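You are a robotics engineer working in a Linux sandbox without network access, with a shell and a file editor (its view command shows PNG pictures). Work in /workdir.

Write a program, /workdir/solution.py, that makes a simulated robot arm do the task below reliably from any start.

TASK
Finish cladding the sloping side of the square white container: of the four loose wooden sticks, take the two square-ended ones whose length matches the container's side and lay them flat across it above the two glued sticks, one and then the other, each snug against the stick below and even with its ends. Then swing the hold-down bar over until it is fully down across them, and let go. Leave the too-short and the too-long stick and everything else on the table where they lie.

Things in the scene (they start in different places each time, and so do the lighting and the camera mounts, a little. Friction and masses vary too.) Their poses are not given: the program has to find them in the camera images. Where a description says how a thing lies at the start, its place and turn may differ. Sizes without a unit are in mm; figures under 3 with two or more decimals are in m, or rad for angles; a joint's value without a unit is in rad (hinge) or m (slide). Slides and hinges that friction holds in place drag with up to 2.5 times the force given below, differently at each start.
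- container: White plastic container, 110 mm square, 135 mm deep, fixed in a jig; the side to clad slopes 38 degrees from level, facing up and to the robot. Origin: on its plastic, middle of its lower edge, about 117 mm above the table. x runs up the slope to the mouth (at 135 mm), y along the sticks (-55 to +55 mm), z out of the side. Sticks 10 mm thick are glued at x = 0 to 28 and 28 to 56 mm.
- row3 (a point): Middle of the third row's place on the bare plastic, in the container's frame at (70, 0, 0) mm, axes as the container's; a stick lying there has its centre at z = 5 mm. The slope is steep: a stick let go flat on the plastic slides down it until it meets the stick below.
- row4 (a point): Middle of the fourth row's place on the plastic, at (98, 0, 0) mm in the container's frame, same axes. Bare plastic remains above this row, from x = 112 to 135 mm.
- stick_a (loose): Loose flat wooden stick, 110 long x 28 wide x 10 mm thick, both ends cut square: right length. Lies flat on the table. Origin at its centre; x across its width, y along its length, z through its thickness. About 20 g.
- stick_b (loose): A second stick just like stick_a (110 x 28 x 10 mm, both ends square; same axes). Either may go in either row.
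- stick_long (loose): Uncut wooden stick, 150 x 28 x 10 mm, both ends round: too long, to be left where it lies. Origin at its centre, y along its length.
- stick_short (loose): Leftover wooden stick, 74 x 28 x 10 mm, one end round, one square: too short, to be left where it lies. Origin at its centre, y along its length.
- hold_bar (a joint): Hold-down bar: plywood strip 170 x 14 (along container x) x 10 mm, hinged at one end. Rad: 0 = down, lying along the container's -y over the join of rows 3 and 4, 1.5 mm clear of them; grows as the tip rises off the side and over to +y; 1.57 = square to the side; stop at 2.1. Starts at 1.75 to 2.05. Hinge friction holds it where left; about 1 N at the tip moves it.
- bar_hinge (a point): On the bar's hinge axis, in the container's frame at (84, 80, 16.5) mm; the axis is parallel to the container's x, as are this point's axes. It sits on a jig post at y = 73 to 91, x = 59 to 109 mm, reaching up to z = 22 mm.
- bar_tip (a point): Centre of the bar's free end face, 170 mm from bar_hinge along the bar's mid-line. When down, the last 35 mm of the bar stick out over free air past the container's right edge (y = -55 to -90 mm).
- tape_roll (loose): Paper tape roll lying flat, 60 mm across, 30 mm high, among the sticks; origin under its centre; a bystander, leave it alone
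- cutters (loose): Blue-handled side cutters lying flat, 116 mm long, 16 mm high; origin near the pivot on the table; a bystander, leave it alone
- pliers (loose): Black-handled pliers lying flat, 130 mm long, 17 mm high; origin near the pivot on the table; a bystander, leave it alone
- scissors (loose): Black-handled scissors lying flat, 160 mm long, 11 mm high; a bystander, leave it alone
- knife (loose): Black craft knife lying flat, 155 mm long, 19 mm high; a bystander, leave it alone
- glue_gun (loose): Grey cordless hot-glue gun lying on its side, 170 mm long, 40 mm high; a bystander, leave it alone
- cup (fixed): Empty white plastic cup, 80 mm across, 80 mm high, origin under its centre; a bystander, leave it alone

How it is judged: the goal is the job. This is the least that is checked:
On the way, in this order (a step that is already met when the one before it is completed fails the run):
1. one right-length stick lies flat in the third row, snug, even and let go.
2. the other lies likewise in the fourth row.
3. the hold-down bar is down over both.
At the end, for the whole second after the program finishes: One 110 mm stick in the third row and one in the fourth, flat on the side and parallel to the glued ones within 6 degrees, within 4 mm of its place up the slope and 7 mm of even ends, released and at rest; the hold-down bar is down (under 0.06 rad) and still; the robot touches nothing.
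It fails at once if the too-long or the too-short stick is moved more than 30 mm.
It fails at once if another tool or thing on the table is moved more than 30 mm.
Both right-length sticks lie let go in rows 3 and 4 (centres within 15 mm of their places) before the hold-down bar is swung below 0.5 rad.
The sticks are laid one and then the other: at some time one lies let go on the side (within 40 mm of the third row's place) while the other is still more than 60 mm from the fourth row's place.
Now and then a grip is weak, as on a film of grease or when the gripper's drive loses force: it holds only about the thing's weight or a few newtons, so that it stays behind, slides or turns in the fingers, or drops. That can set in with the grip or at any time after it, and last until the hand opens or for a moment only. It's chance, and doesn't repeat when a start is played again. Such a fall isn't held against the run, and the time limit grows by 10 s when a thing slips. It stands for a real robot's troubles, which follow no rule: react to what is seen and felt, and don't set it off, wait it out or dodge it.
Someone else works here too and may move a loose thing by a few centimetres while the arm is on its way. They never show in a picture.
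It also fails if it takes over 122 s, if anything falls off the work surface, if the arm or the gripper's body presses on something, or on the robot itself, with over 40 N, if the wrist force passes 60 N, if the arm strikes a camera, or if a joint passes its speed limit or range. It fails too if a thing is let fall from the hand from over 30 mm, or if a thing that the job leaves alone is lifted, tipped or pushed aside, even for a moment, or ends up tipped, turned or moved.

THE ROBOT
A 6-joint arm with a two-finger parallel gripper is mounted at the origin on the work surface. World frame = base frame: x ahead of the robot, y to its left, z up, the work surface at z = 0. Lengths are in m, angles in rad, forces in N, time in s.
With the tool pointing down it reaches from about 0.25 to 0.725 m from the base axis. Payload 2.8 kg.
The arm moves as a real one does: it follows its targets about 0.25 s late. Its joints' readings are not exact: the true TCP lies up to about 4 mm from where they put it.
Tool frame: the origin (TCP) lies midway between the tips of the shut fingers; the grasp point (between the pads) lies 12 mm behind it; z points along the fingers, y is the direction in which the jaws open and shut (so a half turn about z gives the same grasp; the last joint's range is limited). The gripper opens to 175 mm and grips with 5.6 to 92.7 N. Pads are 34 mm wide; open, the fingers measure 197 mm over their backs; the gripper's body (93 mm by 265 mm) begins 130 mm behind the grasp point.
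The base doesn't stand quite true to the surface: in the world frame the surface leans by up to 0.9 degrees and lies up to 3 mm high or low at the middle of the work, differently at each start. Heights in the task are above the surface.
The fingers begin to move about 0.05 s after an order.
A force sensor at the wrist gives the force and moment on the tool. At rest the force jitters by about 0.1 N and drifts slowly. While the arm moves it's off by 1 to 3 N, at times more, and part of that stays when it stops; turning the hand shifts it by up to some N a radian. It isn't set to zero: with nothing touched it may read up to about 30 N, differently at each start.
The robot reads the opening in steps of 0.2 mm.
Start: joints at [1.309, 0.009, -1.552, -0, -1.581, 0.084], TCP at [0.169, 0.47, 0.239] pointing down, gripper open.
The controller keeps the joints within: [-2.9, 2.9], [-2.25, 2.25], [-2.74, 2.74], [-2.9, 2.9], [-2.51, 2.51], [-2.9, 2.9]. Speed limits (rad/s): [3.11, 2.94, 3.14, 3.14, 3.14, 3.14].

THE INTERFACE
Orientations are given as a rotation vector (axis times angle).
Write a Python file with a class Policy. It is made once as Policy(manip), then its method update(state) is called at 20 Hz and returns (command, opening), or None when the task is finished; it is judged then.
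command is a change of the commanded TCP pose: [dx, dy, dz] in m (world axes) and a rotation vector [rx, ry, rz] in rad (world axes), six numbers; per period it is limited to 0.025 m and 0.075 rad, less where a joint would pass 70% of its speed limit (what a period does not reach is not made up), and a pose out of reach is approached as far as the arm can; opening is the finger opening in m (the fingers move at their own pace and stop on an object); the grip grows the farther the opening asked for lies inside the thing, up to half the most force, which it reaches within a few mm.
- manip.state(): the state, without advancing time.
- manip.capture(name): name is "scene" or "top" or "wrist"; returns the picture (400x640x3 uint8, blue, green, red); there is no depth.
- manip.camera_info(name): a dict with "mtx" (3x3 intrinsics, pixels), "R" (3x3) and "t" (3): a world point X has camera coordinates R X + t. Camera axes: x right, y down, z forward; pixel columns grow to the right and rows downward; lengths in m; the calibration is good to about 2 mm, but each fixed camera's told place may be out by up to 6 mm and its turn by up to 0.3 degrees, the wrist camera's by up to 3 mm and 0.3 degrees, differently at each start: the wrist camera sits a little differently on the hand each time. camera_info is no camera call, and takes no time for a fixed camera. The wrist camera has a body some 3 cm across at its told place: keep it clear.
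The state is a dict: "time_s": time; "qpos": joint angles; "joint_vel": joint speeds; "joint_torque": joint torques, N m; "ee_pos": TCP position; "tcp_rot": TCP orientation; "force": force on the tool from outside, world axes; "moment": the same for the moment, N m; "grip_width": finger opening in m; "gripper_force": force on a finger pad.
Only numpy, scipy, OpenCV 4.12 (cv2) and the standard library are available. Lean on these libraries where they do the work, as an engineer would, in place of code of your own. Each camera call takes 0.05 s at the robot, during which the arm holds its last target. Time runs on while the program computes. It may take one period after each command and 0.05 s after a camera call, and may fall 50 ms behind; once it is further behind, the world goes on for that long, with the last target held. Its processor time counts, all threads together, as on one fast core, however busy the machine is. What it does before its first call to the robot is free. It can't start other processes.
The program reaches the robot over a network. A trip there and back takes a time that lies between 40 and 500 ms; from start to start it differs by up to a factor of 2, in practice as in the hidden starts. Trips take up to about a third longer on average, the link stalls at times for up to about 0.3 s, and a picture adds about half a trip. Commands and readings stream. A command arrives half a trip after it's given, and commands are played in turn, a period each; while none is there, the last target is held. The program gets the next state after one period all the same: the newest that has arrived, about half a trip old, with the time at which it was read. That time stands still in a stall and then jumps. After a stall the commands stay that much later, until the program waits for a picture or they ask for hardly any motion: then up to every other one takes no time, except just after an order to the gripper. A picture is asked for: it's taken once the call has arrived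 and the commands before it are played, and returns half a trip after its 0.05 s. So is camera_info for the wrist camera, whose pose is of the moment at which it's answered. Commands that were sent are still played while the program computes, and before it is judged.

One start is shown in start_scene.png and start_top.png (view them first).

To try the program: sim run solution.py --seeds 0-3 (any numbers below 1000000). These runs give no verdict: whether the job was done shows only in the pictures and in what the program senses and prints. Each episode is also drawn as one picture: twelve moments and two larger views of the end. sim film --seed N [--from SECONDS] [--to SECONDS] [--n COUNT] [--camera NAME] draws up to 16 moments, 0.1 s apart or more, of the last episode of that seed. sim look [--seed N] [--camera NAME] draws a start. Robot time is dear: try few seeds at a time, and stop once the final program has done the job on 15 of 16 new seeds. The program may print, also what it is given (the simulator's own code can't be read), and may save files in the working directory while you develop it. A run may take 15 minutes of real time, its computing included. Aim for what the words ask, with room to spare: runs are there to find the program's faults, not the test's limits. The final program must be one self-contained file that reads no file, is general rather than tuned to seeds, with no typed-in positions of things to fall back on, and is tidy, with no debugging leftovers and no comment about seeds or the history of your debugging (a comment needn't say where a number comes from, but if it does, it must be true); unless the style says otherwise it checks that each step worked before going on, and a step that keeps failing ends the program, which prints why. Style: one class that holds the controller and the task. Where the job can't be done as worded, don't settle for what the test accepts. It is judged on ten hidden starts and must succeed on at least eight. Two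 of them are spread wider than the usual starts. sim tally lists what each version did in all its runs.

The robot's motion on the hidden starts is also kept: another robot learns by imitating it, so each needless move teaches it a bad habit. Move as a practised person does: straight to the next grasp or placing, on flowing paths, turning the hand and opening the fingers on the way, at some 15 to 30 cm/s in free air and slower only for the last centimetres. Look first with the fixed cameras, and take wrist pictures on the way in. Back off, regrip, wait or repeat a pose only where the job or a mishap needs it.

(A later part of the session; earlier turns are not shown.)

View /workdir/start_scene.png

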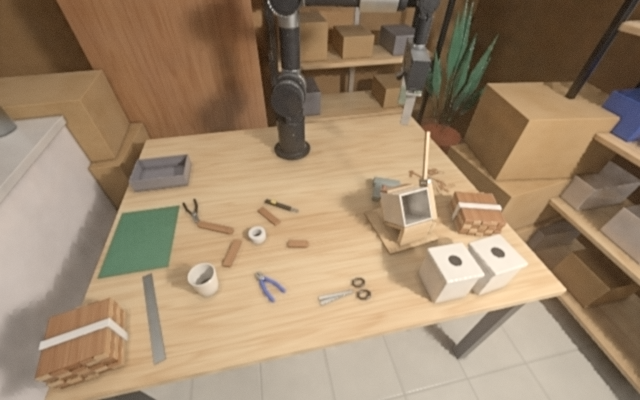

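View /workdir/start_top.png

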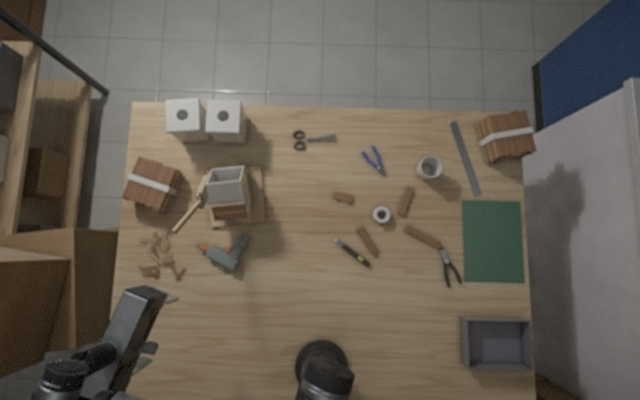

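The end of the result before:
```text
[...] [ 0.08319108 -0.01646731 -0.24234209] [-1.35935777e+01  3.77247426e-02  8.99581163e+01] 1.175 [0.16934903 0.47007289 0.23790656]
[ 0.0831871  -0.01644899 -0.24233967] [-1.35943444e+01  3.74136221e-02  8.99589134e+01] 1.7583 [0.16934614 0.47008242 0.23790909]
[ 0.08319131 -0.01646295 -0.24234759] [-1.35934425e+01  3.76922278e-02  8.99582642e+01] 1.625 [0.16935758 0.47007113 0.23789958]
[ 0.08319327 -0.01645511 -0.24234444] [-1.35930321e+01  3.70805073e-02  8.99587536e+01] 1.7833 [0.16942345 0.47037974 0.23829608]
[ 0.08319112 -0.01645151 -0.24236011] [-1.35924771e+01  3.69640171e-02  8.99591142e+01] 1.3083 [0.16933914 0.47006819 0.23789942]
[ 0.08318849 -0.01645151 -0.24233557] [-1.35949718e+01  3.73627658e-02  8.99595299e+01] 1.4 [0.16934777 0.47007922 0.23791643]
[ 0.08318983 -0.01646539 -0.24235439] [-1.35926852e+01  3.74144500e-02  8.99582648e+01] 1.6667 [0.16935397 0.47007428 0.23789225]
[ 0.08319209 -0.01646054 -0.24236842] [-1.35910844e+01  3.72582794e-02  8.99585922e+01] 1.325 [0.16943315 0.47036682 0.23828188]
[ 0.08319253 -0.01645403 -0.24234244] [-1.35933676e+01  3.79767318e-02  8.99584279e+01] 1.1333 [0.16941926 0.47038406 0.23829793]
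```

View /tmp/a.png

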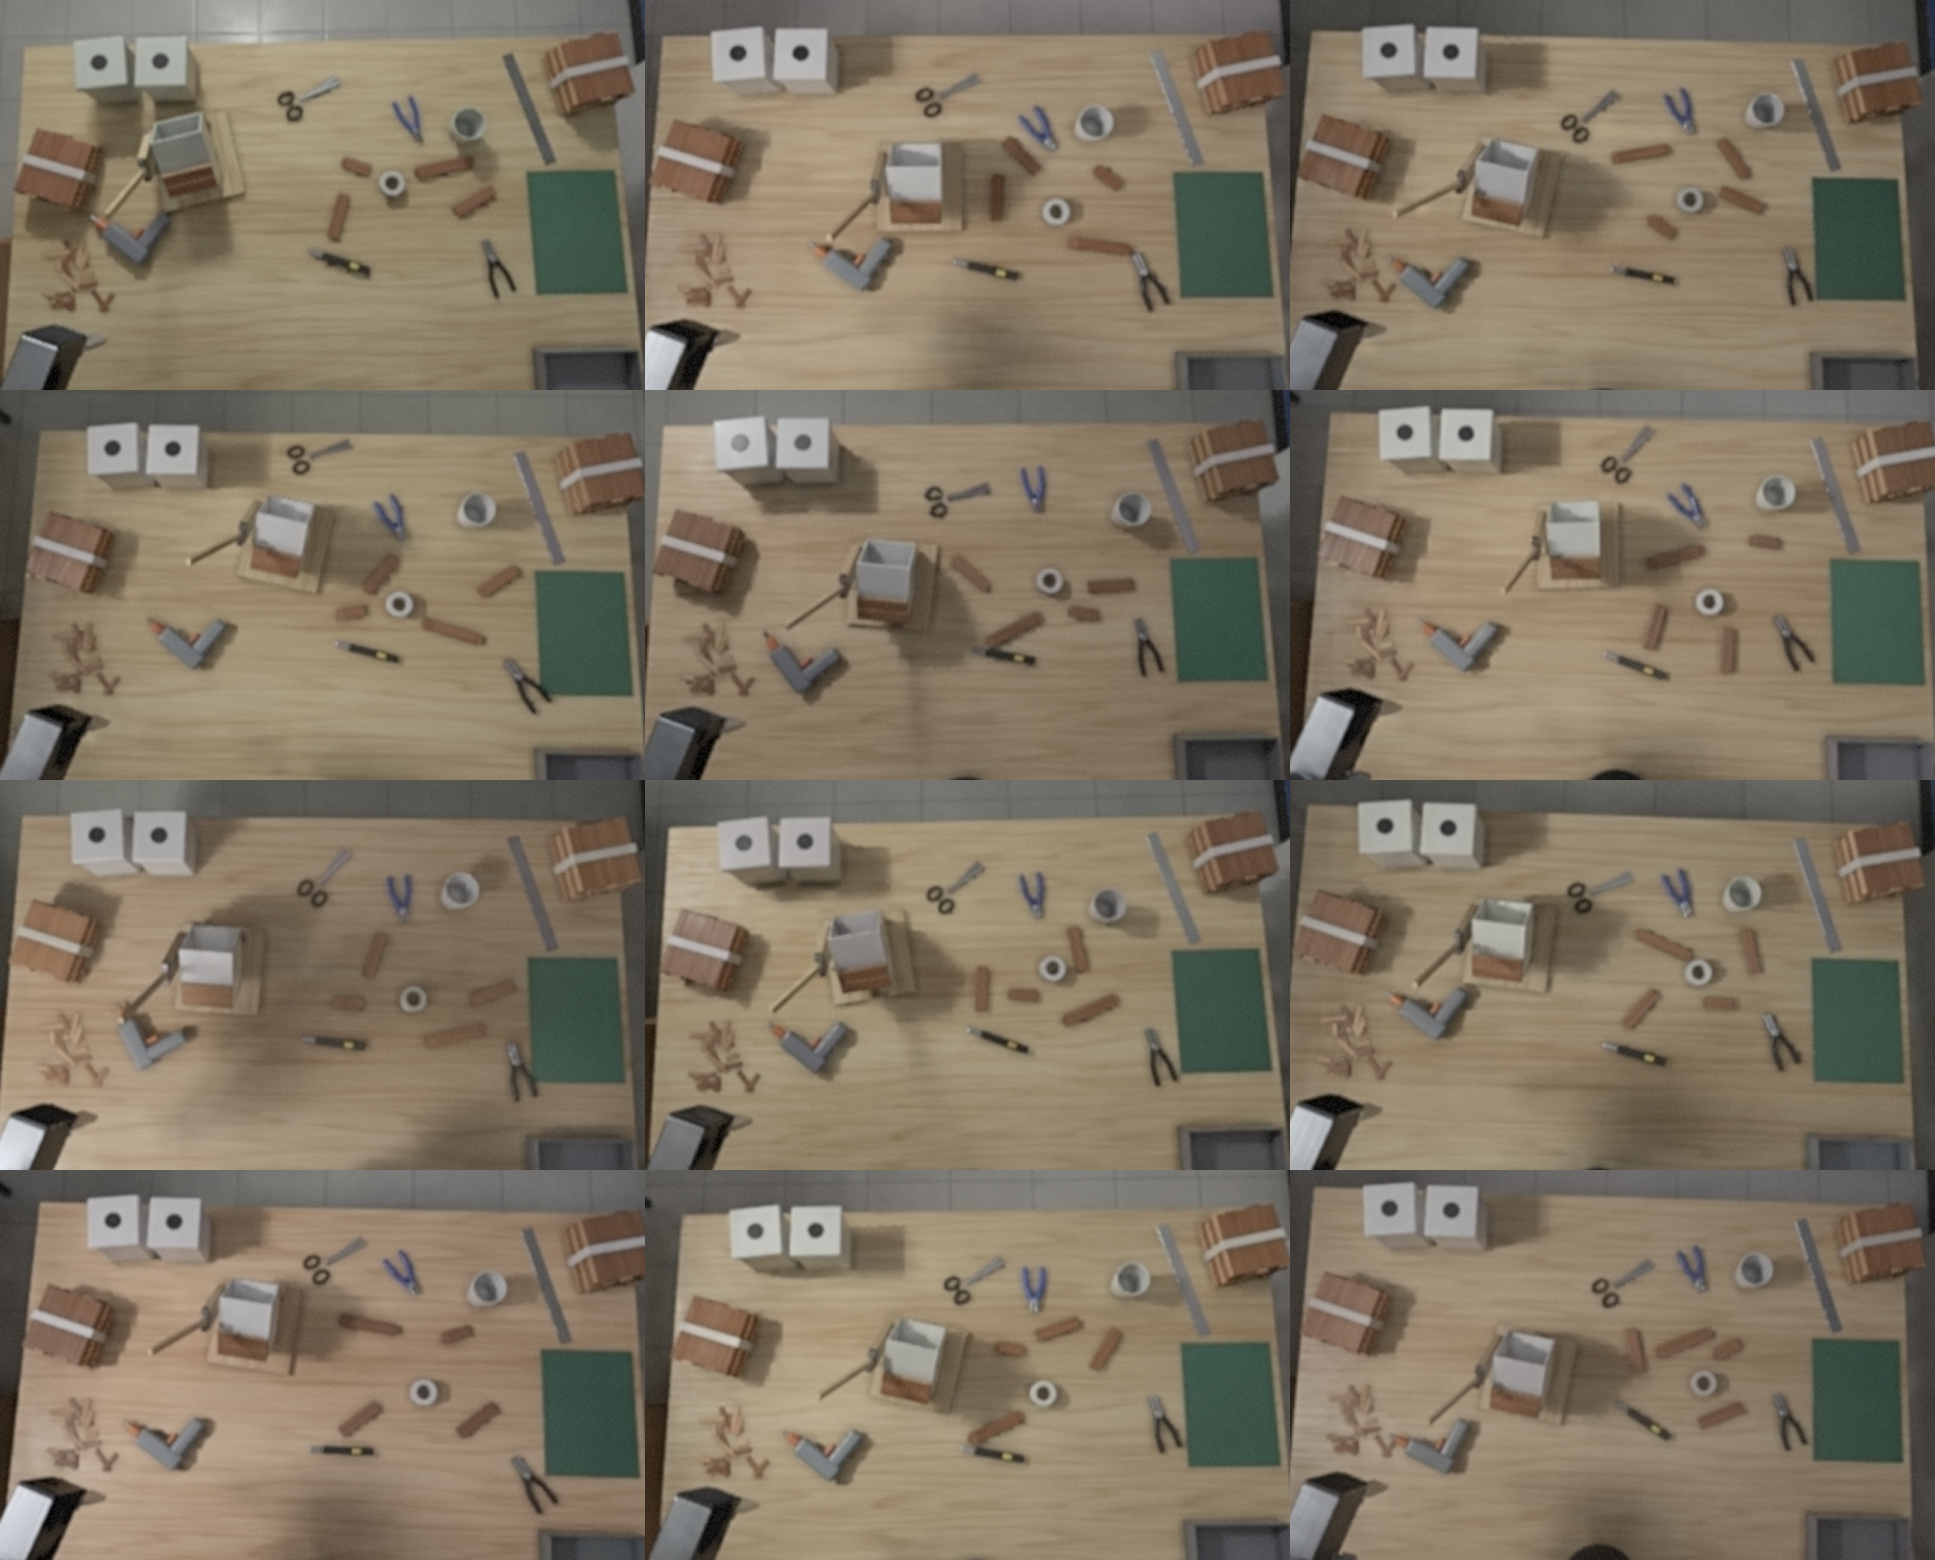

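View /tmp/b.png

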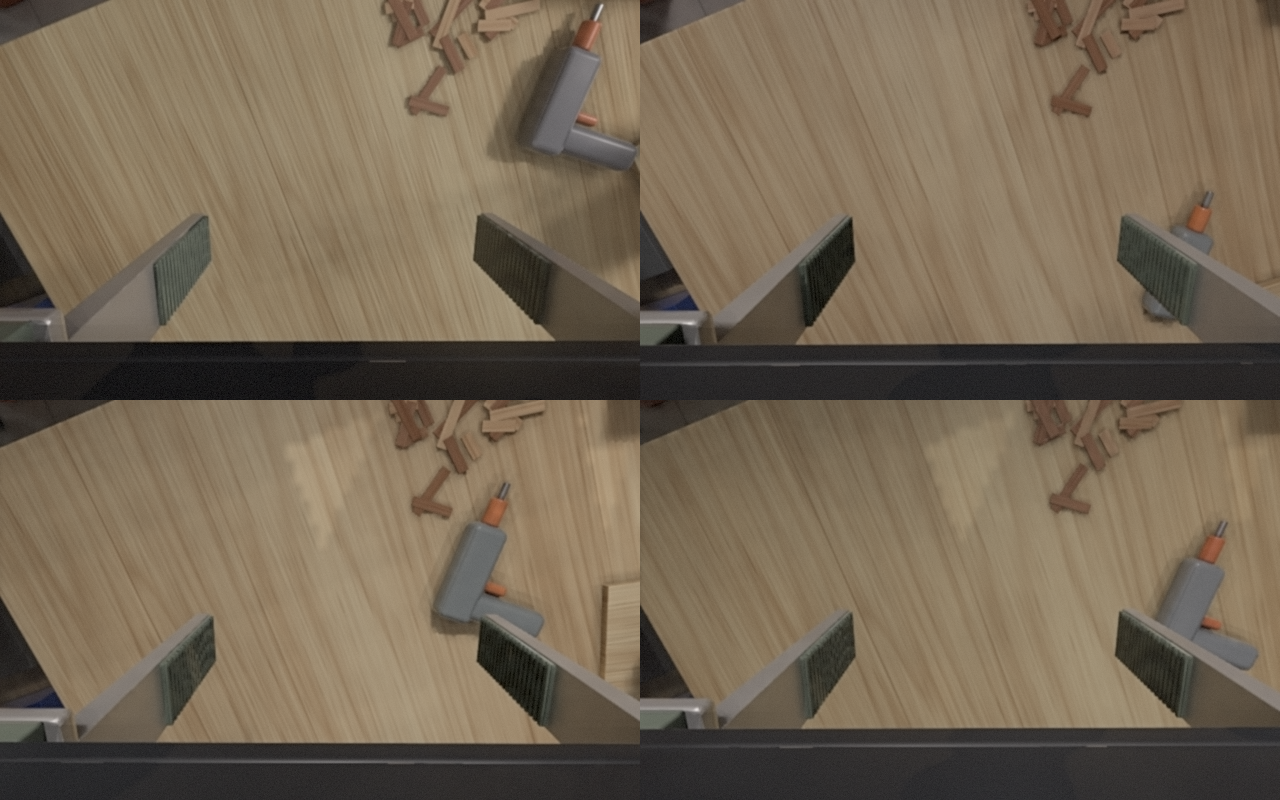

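```bash
cd /workdir; cat > t1.py <<'E'
import cv2,pickle,numpy as np
D=[pickle.load(open(f'd/p{k}.pkl','rb')) for k in range(12)]
def ortho(img,c,z=0.005,res=0.002):
    xs=np.arange(0.85,0.15,-res);ys=np.arange(0.55,-0.55,-res)
    X,Y=np.meshgrid(xs,ys,indexing='ij');P=np.stack([X,Y,X*0+z],-1)@c['R'].T+c['t'];u=P@c['mtx'].T;u=(u[...,:2]/u[...,2:]).astype('f4')
    return cv2.remap(img,u[...,0],u[...,1],cv2.INTER_LINEAR)
for name,out in(('top','a'),('scene','b')):
  ims=[]
  for d in D:
    o=ortho(*d[name]).astype('f4');L=np.log(cv2.GaussianBlur(o,(0,0),1)+3)
    f=L[...,2]-L[...,1]; f=f-np.median(f)
    ims.append(np.clip(60+f*800,0,255).astype('u1'))
  cv2.imwrite(f'/tmp/{out}.png',np.vstack([np.hstack(ims[i:i+3]) for i in range(0,12,3)]))
E
python3 t1.py
```

View /tmp/a.png

View /tmp/b.png

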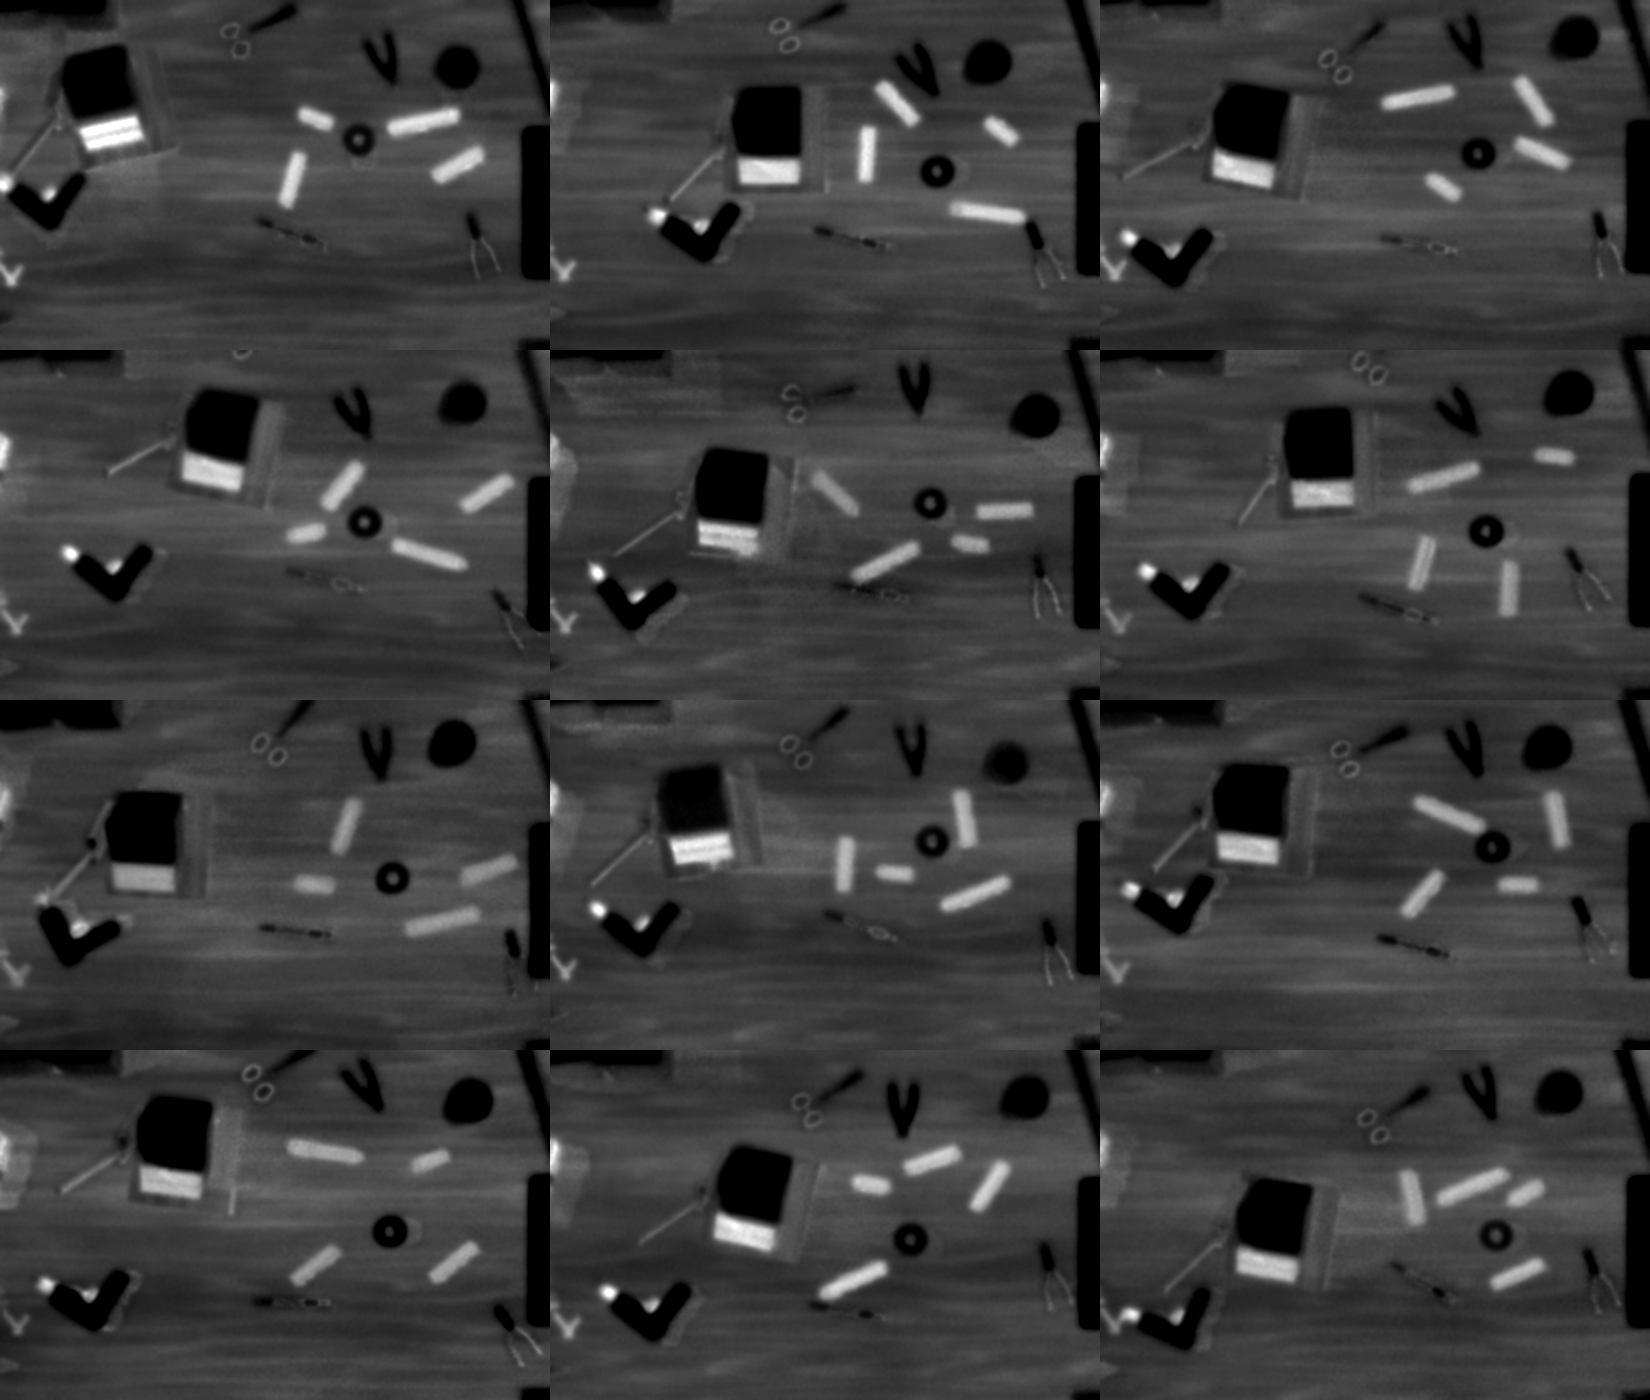

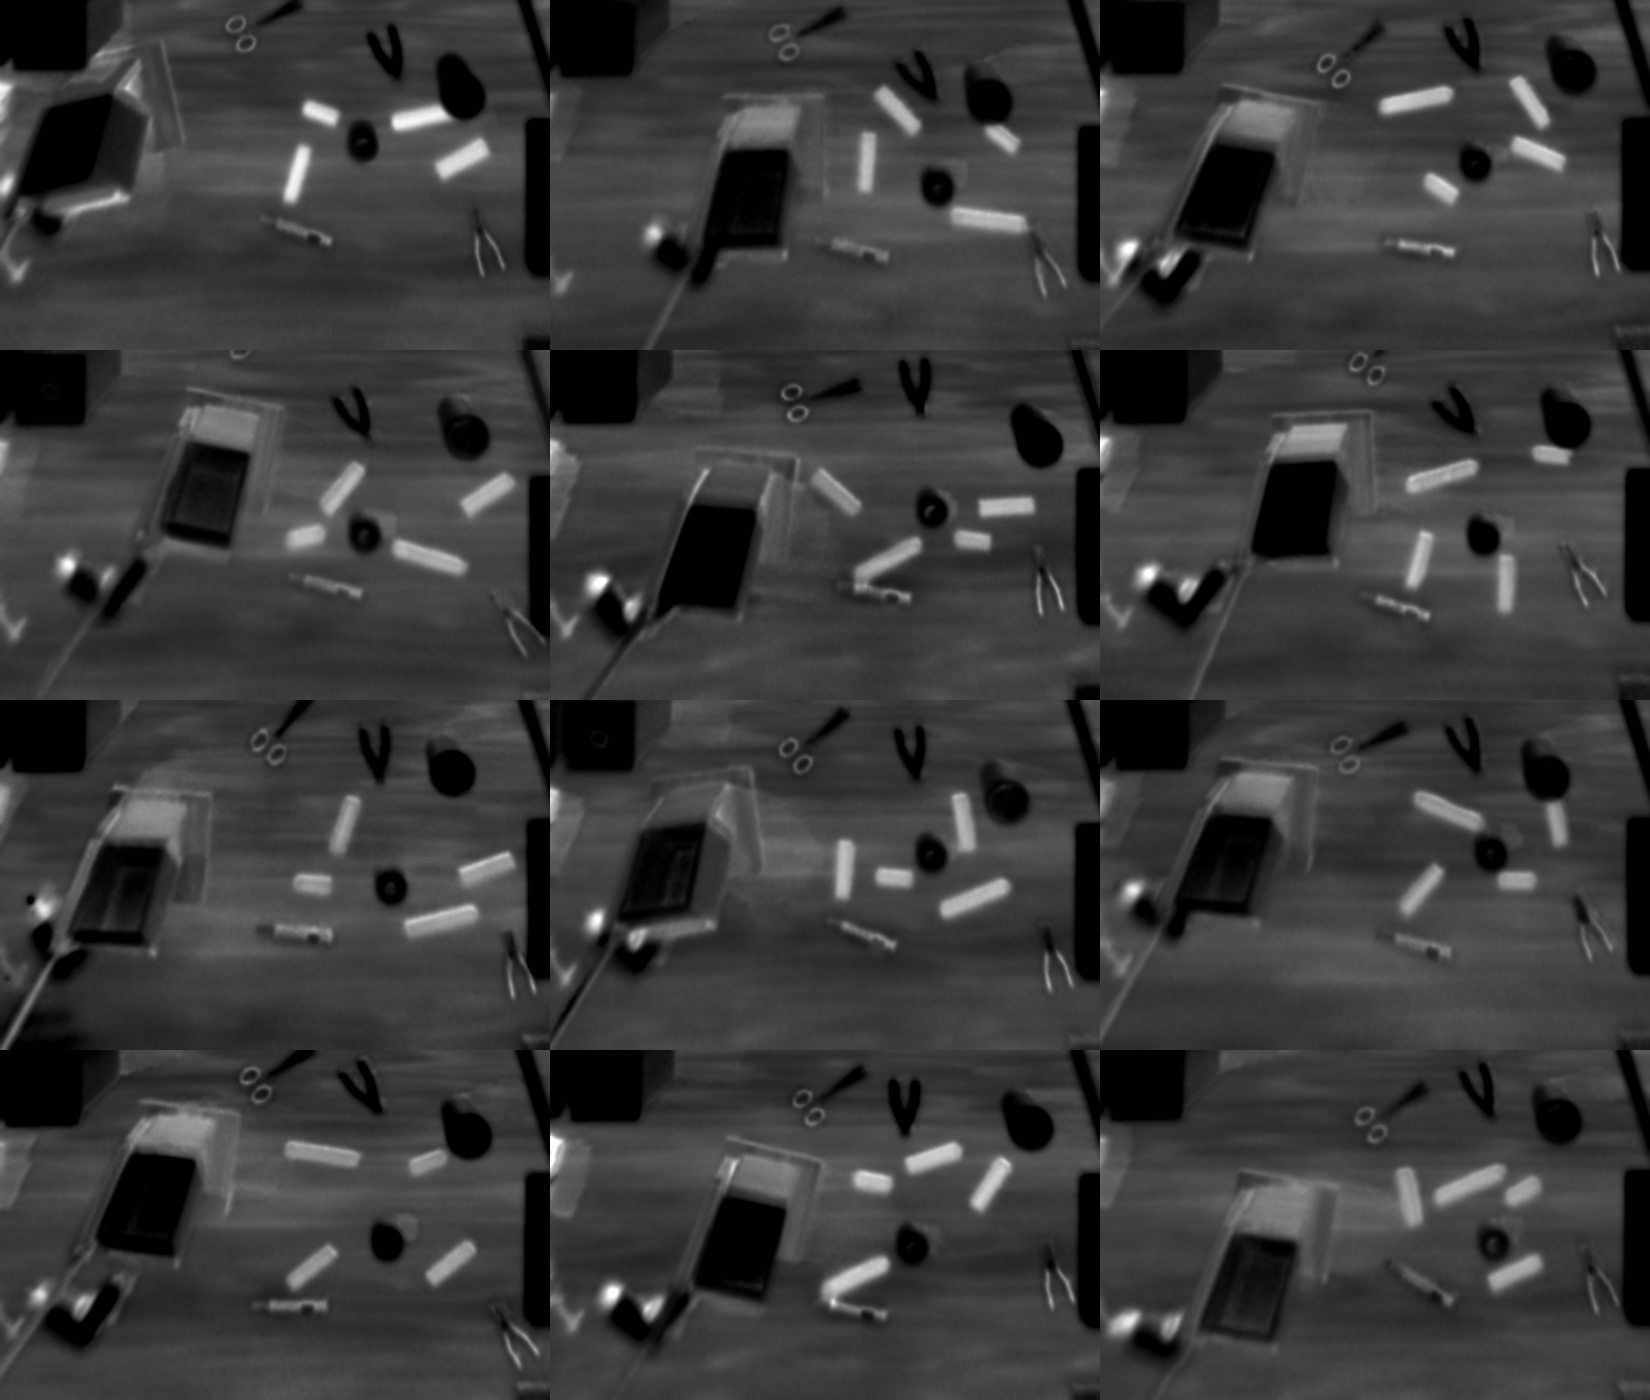

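```bash
cd /workdir; cat > co.py <<'E'
import cv2,pickle,numpy as np
from scipy.spatial.transform import Rotation as Ro
from scipy import ndimage as ni, optimize as op
def proj(c,P):
    u=(P@c['R'].T+c['t'])@c['mtx'].T; return u[...,:2]/u[...,2:]
def back(c,uv,z):
    o=-c['R'].T@c['t']; d=np.c_[uv,np.ones(len(uv))]@np.linalg.inv(c['mtx']).T@c['R']
    return o+d*((z-o[2])/d[:,2:])
def red(img,s=0.8):
    L=np.log(cv2.GaussianBlur(img.astype('f4'),(0,0),s)+3); return L[...,2]-L[...,1]
def samp(f,uv): return ni.map_coordinates(f,[uv[...,1],uv[...,0]],order=1,mode='nearest')
def cframe(p):
    return Ro.from_euler('ZY',[p[2],-np.radians(38)]).as_matrix(), np.array([p[0],p[1],0.117])
def coarse(img,c):
    f=red(img); res=.002
    xs=np.arange(0.2,0.85,res);ys=np.arange(-0.5,0.5,res)
    X,Y=np.meshgrid(xs,ys,indexing='ij');P=np.stack([X,Y,X*0+.008],-1)
    g=samp(f,proj(c,P)); bg=np.median(g); g-=bg
    lab,n=ni.label(g>.07); S=[];best=None
    for i,sl in enumerate(ni.find_objects(lab),1):
        m=lab[sl]==i
        if m.sum()<200: continue
        m&=g[sl]>.5*np.percentile(g[sl][m],75)
        q=P[sl][m][:,:2]; w,V=np.linalg.eigh(np.cov(q.T)); W,L=np.sqrt(12*w)
        if .095<L<.128 and W<.04: S.append((q.mean(0),np.arctan2(V[1,1],V[0,1]),L,W))
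        elif W>.04 and L<.16:
            o=back(c,proj(c,np.r_[q.mean(0),.008][None]),.142)[0]; yaw=np.arctan(-V[0,1]/V[1,1])
            p=np.array([o[0]-.016*np.cos(yaw),o[1]-.016*np.sin(yaw),yaw])
            def G(x0,x1,z): a,b=np.meshgrid(np.linspace(x0,x1,14),np.linspace(-.053,.053,20)); return np.c_[a.ravel(),b.ravel(),a.ravel()*0+z]
            A,B=G(0,.055,.01),G(.066,.133,0)
            def cost(p):
                R,t=cframe(p); return samp(f,proj(c,B@R.T+t)).mean()-samp(f,proj(c,A@R.T+t)).mean()
            r=op.minimize(cost,p,method='Nelder-Mead',options=dict(initial_simplex=p+np.r_[np.zeros((1,3)),np.diag([.005,.005,.05])],xatol=3e-4))
            if best is None or r.fun<best.fun: best=r
    return S,best.x,best.fun
if __name__=='__main__':
  for k in range(12):
    d=pickle.load(open(f'd/p{k}.pkl','rb')); S,p,fn=coarse(*d['top']); R,t=cframe(p)
    a,b,e=np.meshgrid(np.linspace(0,.135,20),np.linspace(-.055,.055,12),np.linspace(-.11,0,10)); C=np.c_[a.ravel(),b.ravel(),e.ravel()]@R.T+t
    o=[]
    for q,ang,L,W in S:
        l=(C-np.r_[q,.002])@Ro.from_euler('z',ang).as_matrix()
        dd=np.maximum(np.c_[abs(l[:,0])-.0465,abs(l[:,1])-.1325,.142-l[:,2]],-1)
        cl=np.where(dd.max(1)>0,np.linalg.norm(np.maximum(dd,0),axis=1),dd.max(1)).min()
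        o.append(f'{q.round(3)} {np.degrees(ang)%180:.0f} L{L*1e3:.0f} W{W*1e3:.0f} clear {cl*1e3:.0f}')
    print(k,p[:2].round(3),round(np.degrees(p[2])),round(fn,2),o)
E
python3 co.py
```

```text
0 [0.552 0.295] 10 -0.28 ['[ 0.492 -0.034] 164 L106 W33 clear 152', '[ 0.521 -0.366] 118 L108 W36 clear 507']
1 [0.483 0.101] -1 -0.26 ['[ 0.542 -0.082] 176 L107 W31 clear -6', '[ 0.643 -0.144] 43 L103 W30 clear 60']
2 [0.483 0.244] -14 -0.24 ['[ 0.544 -0.332] 67 L106 W32 clear 422', '[ 0.648 -0.315] 34 L107 W31 clear 330']
3 [0.569 0.119] -14 -0.23 ['[ 0.564 -0.421] 122 L111 W35 clear 345', '[ 0.578 -0.134] 141 L108 W36 clear 49']
4 [0.453 0.179] -9 -0.24 ['[ 0.529 -0.357] 93 L107 W28 clear 404', '[ 0.565 -0.019] 47 L109 W26 clear 10']
5 [0.53  0.094] 3 -0.23 ['[ 0.374 -0.266] 177 L105 W30 clear 207', '[ 0.426 -0.093] 164 L105 W35 clear 41']
6 [0.473 0.238] -4 -0.2 ['[ 0.509 -0.421] 110 L105 W28 clear 505', '[ 0.599 -0.141] 161 L99 W26 clear 175']
7 [0.524 0.223] 6 -0.23 ['[ 0.524 -0.038] 176 L104 W36 clear 78', '[ 0.611 -0.278] 9 L113 W36 clear 317']
8 [0.524 0.235] -8 -0.24 ['[ 0.461 -0.093] 139 L104 W31 clear 143', '[ 0.614 -0.362] 10 L104 W31 clear 385']
9 [0.547 0.191] -10 -0.25 ['[ 0.421 -0.081] 126 L102 W27 clear 112', '[ 0.426 -0.356] 129 L107 W29 clear 375']
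10 [0.46  0.152] -14 -0.26 ['[ 0.58  -0.329] 147 L109 W34 clear 250', '[ 0.63  -0.214] 108 L111 W36 clear 216']
11 [0.406 0.199] -12 -0.23 ['[ 0.404 -0.284] 114 L107 W29 clear 305', '[ 0.554 -0.073] 11 L105 W38 clear 52']
```

```bash
cd /workdir; mkdir -p e; (sed '/^if __name__/,$d' co.py; cat <<'E'
import os
class Policy:
    def __init__(s,m):
        s.m=m; s.st=m.state(); s.p=s.st['ee_pos'].copy(); s.R=Ro.from_rotvec(s.st['tcp_rot']); s.op=.175; s.log=[]; s.pics=[]; s.g=s.run()
    def update(s,st):
        s.st=st
        try: p,R=next(s.g)
        except StopIteration:
            pickle.dump((s.log,s.pics),open(f'/workdir/e/x{len(os.listdir("/workdir/e"))}.pkl','wb')); return None
        c=np.r_[p-s.p,(R*s.R.inv()).as_rotvec()]; s.p,s.R=p,R
        s.log.append((st,p,R.as_rotvec(),s.op)); return c,s.op
    def pic(s,n='wrist'):
        t0=s.m.state()['time_s']; im=s.m.capture(n); st=s.m.state(); c=s.m.camera_info(n); s.pics.append((n,im,c,st,s.m.state(),len(s.log))); return im,c
    def move(s,p,R,T):
        p0,R0=s.p,s.R; w=(R*R0.inv()).as_rotvec(); n=int(T*20)
        for i in range(1,n+1):
            u=i/n; u=u*u*(3-2*u); yield p0+u*(p-p0),Ro.from_rotvec(u*w)*R0
    def wait(s,n):
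        for i in range(n): yield s.p,s.R
    def touch(s,d,mx):
        yield from s.wait(8); f0=s.st['force']
        for i in range(int(mx/.0003)):
            if -(s.st['force']-f0)@d>4: break
            yield s.p+d*.0003,s.R
        yield from s.wait(12)
    def run(s):
        S,pc,_=coarse(*s.pic('top')); s.pic()
        q,a,_,_=S[0]; a=a%np.pi
        if a>2.3:a-=np.pi
        Rd=Ro.from_euler('xz',[np.pi,a])
        yield from s.move(np.array([.25,.15,.3]),s.R,1.8)
        s.op=.044
        yield from s.move(np.r_[q,.2],Rd,1.8)
        yield from s.move(np.r_[q,.06],Rd,.8); s.pic(); yield from s.wait(10); s.pic()
        yield from s.move(np.r_[q,.008],Rd,.8)
        yield from s.touch(np.array([0,0,-1.]),.016); s.pic()
        yield from s.move(s.p+[0,0,.004],Rd,.3); yield from s.wait(8)
        s.op=.015; yield from s.wait(16); s.pic()
        yield from s.move(np.r_[q,.26],Rd,1.3); 
        C,t=cframe(pc); Rp=Ro.from_matrix(C@np.array([[0,1,0],[1,0,0],[0,0,-1.]]))
        yield from s.move(t+C@[.088,0,.07],Rp,2.2); yield from s.wait(8); s.pic(); s.pic('top');s.pic('scene')
        yield from s.move(t+C@[.088,0,.04],Rp,.5); yield from s.wait(8); s.pic()
        yield from s.move(t+C@[.088,0,.012],Rp,.5)
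        yield from s.touch(-C[:,2],.02); s.pic()
        yield from s.move(s.p+C[:,2]*.002,Rp,.2);yield from s.wait(6)
        s.op=.034; yield from s.wait(10); s.pic()
        yield from s.move(t+C@[.088,0,.06],Rp,.6); yield from s.wait(8); s.pic()
        s.op=0; yield from s.wait(10); s.pic()
E
) > explore.py; sim run explore.py --seeds 7; ls pics
```

```text
seed 7: stopped at 26.26 s: the force at the wrist passed 60 N (26.26 s)
  peaks (forces smoothed over 0.04 s; joint_speed as a share of its limit): {'wrist_N': 60.27, 'joint_speed': 0.46}
seed 7 drawn, picture: /workdir/pics/film_13_7.png
1 run
film_13_7.png
look_1.png
```

View /workdir/pics/film_13_7.png

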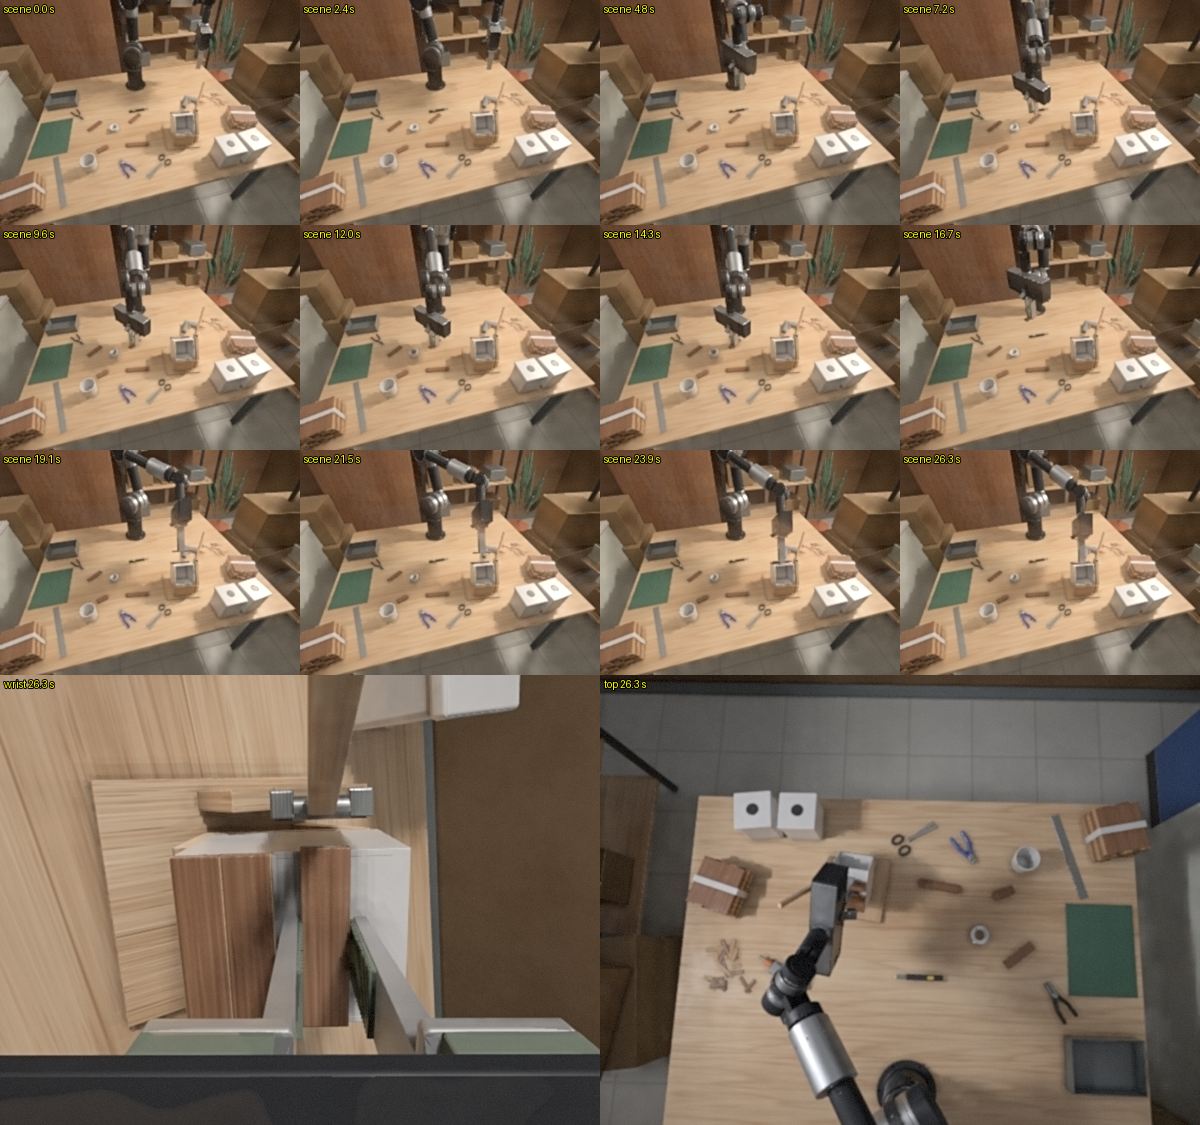

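```bash
cd /workdir; python3 - <<'E'
s=open('explore.py').read()
s=s.replace("int(mx/.0003)","int(mx/.00012)").replace("d*.0003","d*.00012").replace("@d>4","@d>3")
s=s.replace("        yield from s.wait(12)\n","        print('touch',s.p,s.st['ee_pos']); yield s.p-d*.0012,s.R\n        yield from s.wait(12); s.save()\n")
s=s.replace("""pickle.dump((s.log,s.pics),open(f'/workdir/e/x{len(os.listdir("/workdir/e"))}.pkl','wb')); return None""","s.save(); return None")
s=s.replace("    def pic(","    def save(s): pickle.dump((s.log,s.pics),open('/workdir/e/x0.pkl','wb'))\n    def pic(")
s=s.replace("[0,0,.004]","[0,0,.0025]").replace("s.p+C[:,2]*.002","s.p+C[:,2]*.001")
s=s.replace("        yield from s.move(t+C@[.088,0,.012]","        s.save(); yield from s.move(t+C@[.088,0,.012]")
open('explore.py','w').write(s)
E
sim run explore.py --seeds 7; python3 -c "
import pickle,cv2,numpy as np
log,pics=pickle.load(open('e/x0.pkl','rb'))
W=[p[1] for p in pics if p[0]=='wrist'];print(len(W))
while len(W)%3:W.append(W[0]*0)
cv2.imwrite('/tmp/a.png',np.vstack([np.hstack(W[i:i+3]) for i in range(0,len(W),3)]))
import matplotlib; matplotlib.use('agg')"
```

View /tmp/a.png

```text
seed 7: ran (38.88 s)
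  peaks (forces smoothed over 0.04 s; joint_speed as a share of its limit): {'wrist_N': 46.15, 'joint_speed': 0.46}
  printed:
    touch [ 0.42130307 -0.08098097 -0.00304   ] [ 0.42144108 -0.08057771 -0.00101216]
    touch [0.61562535 0.17903733 0.17127277] [0.61503087 0.17961314 0.17327857]
seed 7 drawn, picture: /workdir/pics/film_14_7.png
1 run
11
Traceback (most recent call last):
  File "<string>", line 7, in <module>
    import matplotlib; matplotlib.use('agg')
    ^^^^^^^^^^^^^^^^^
ModuleNotFoundError: No module named 'matplotlib'
```

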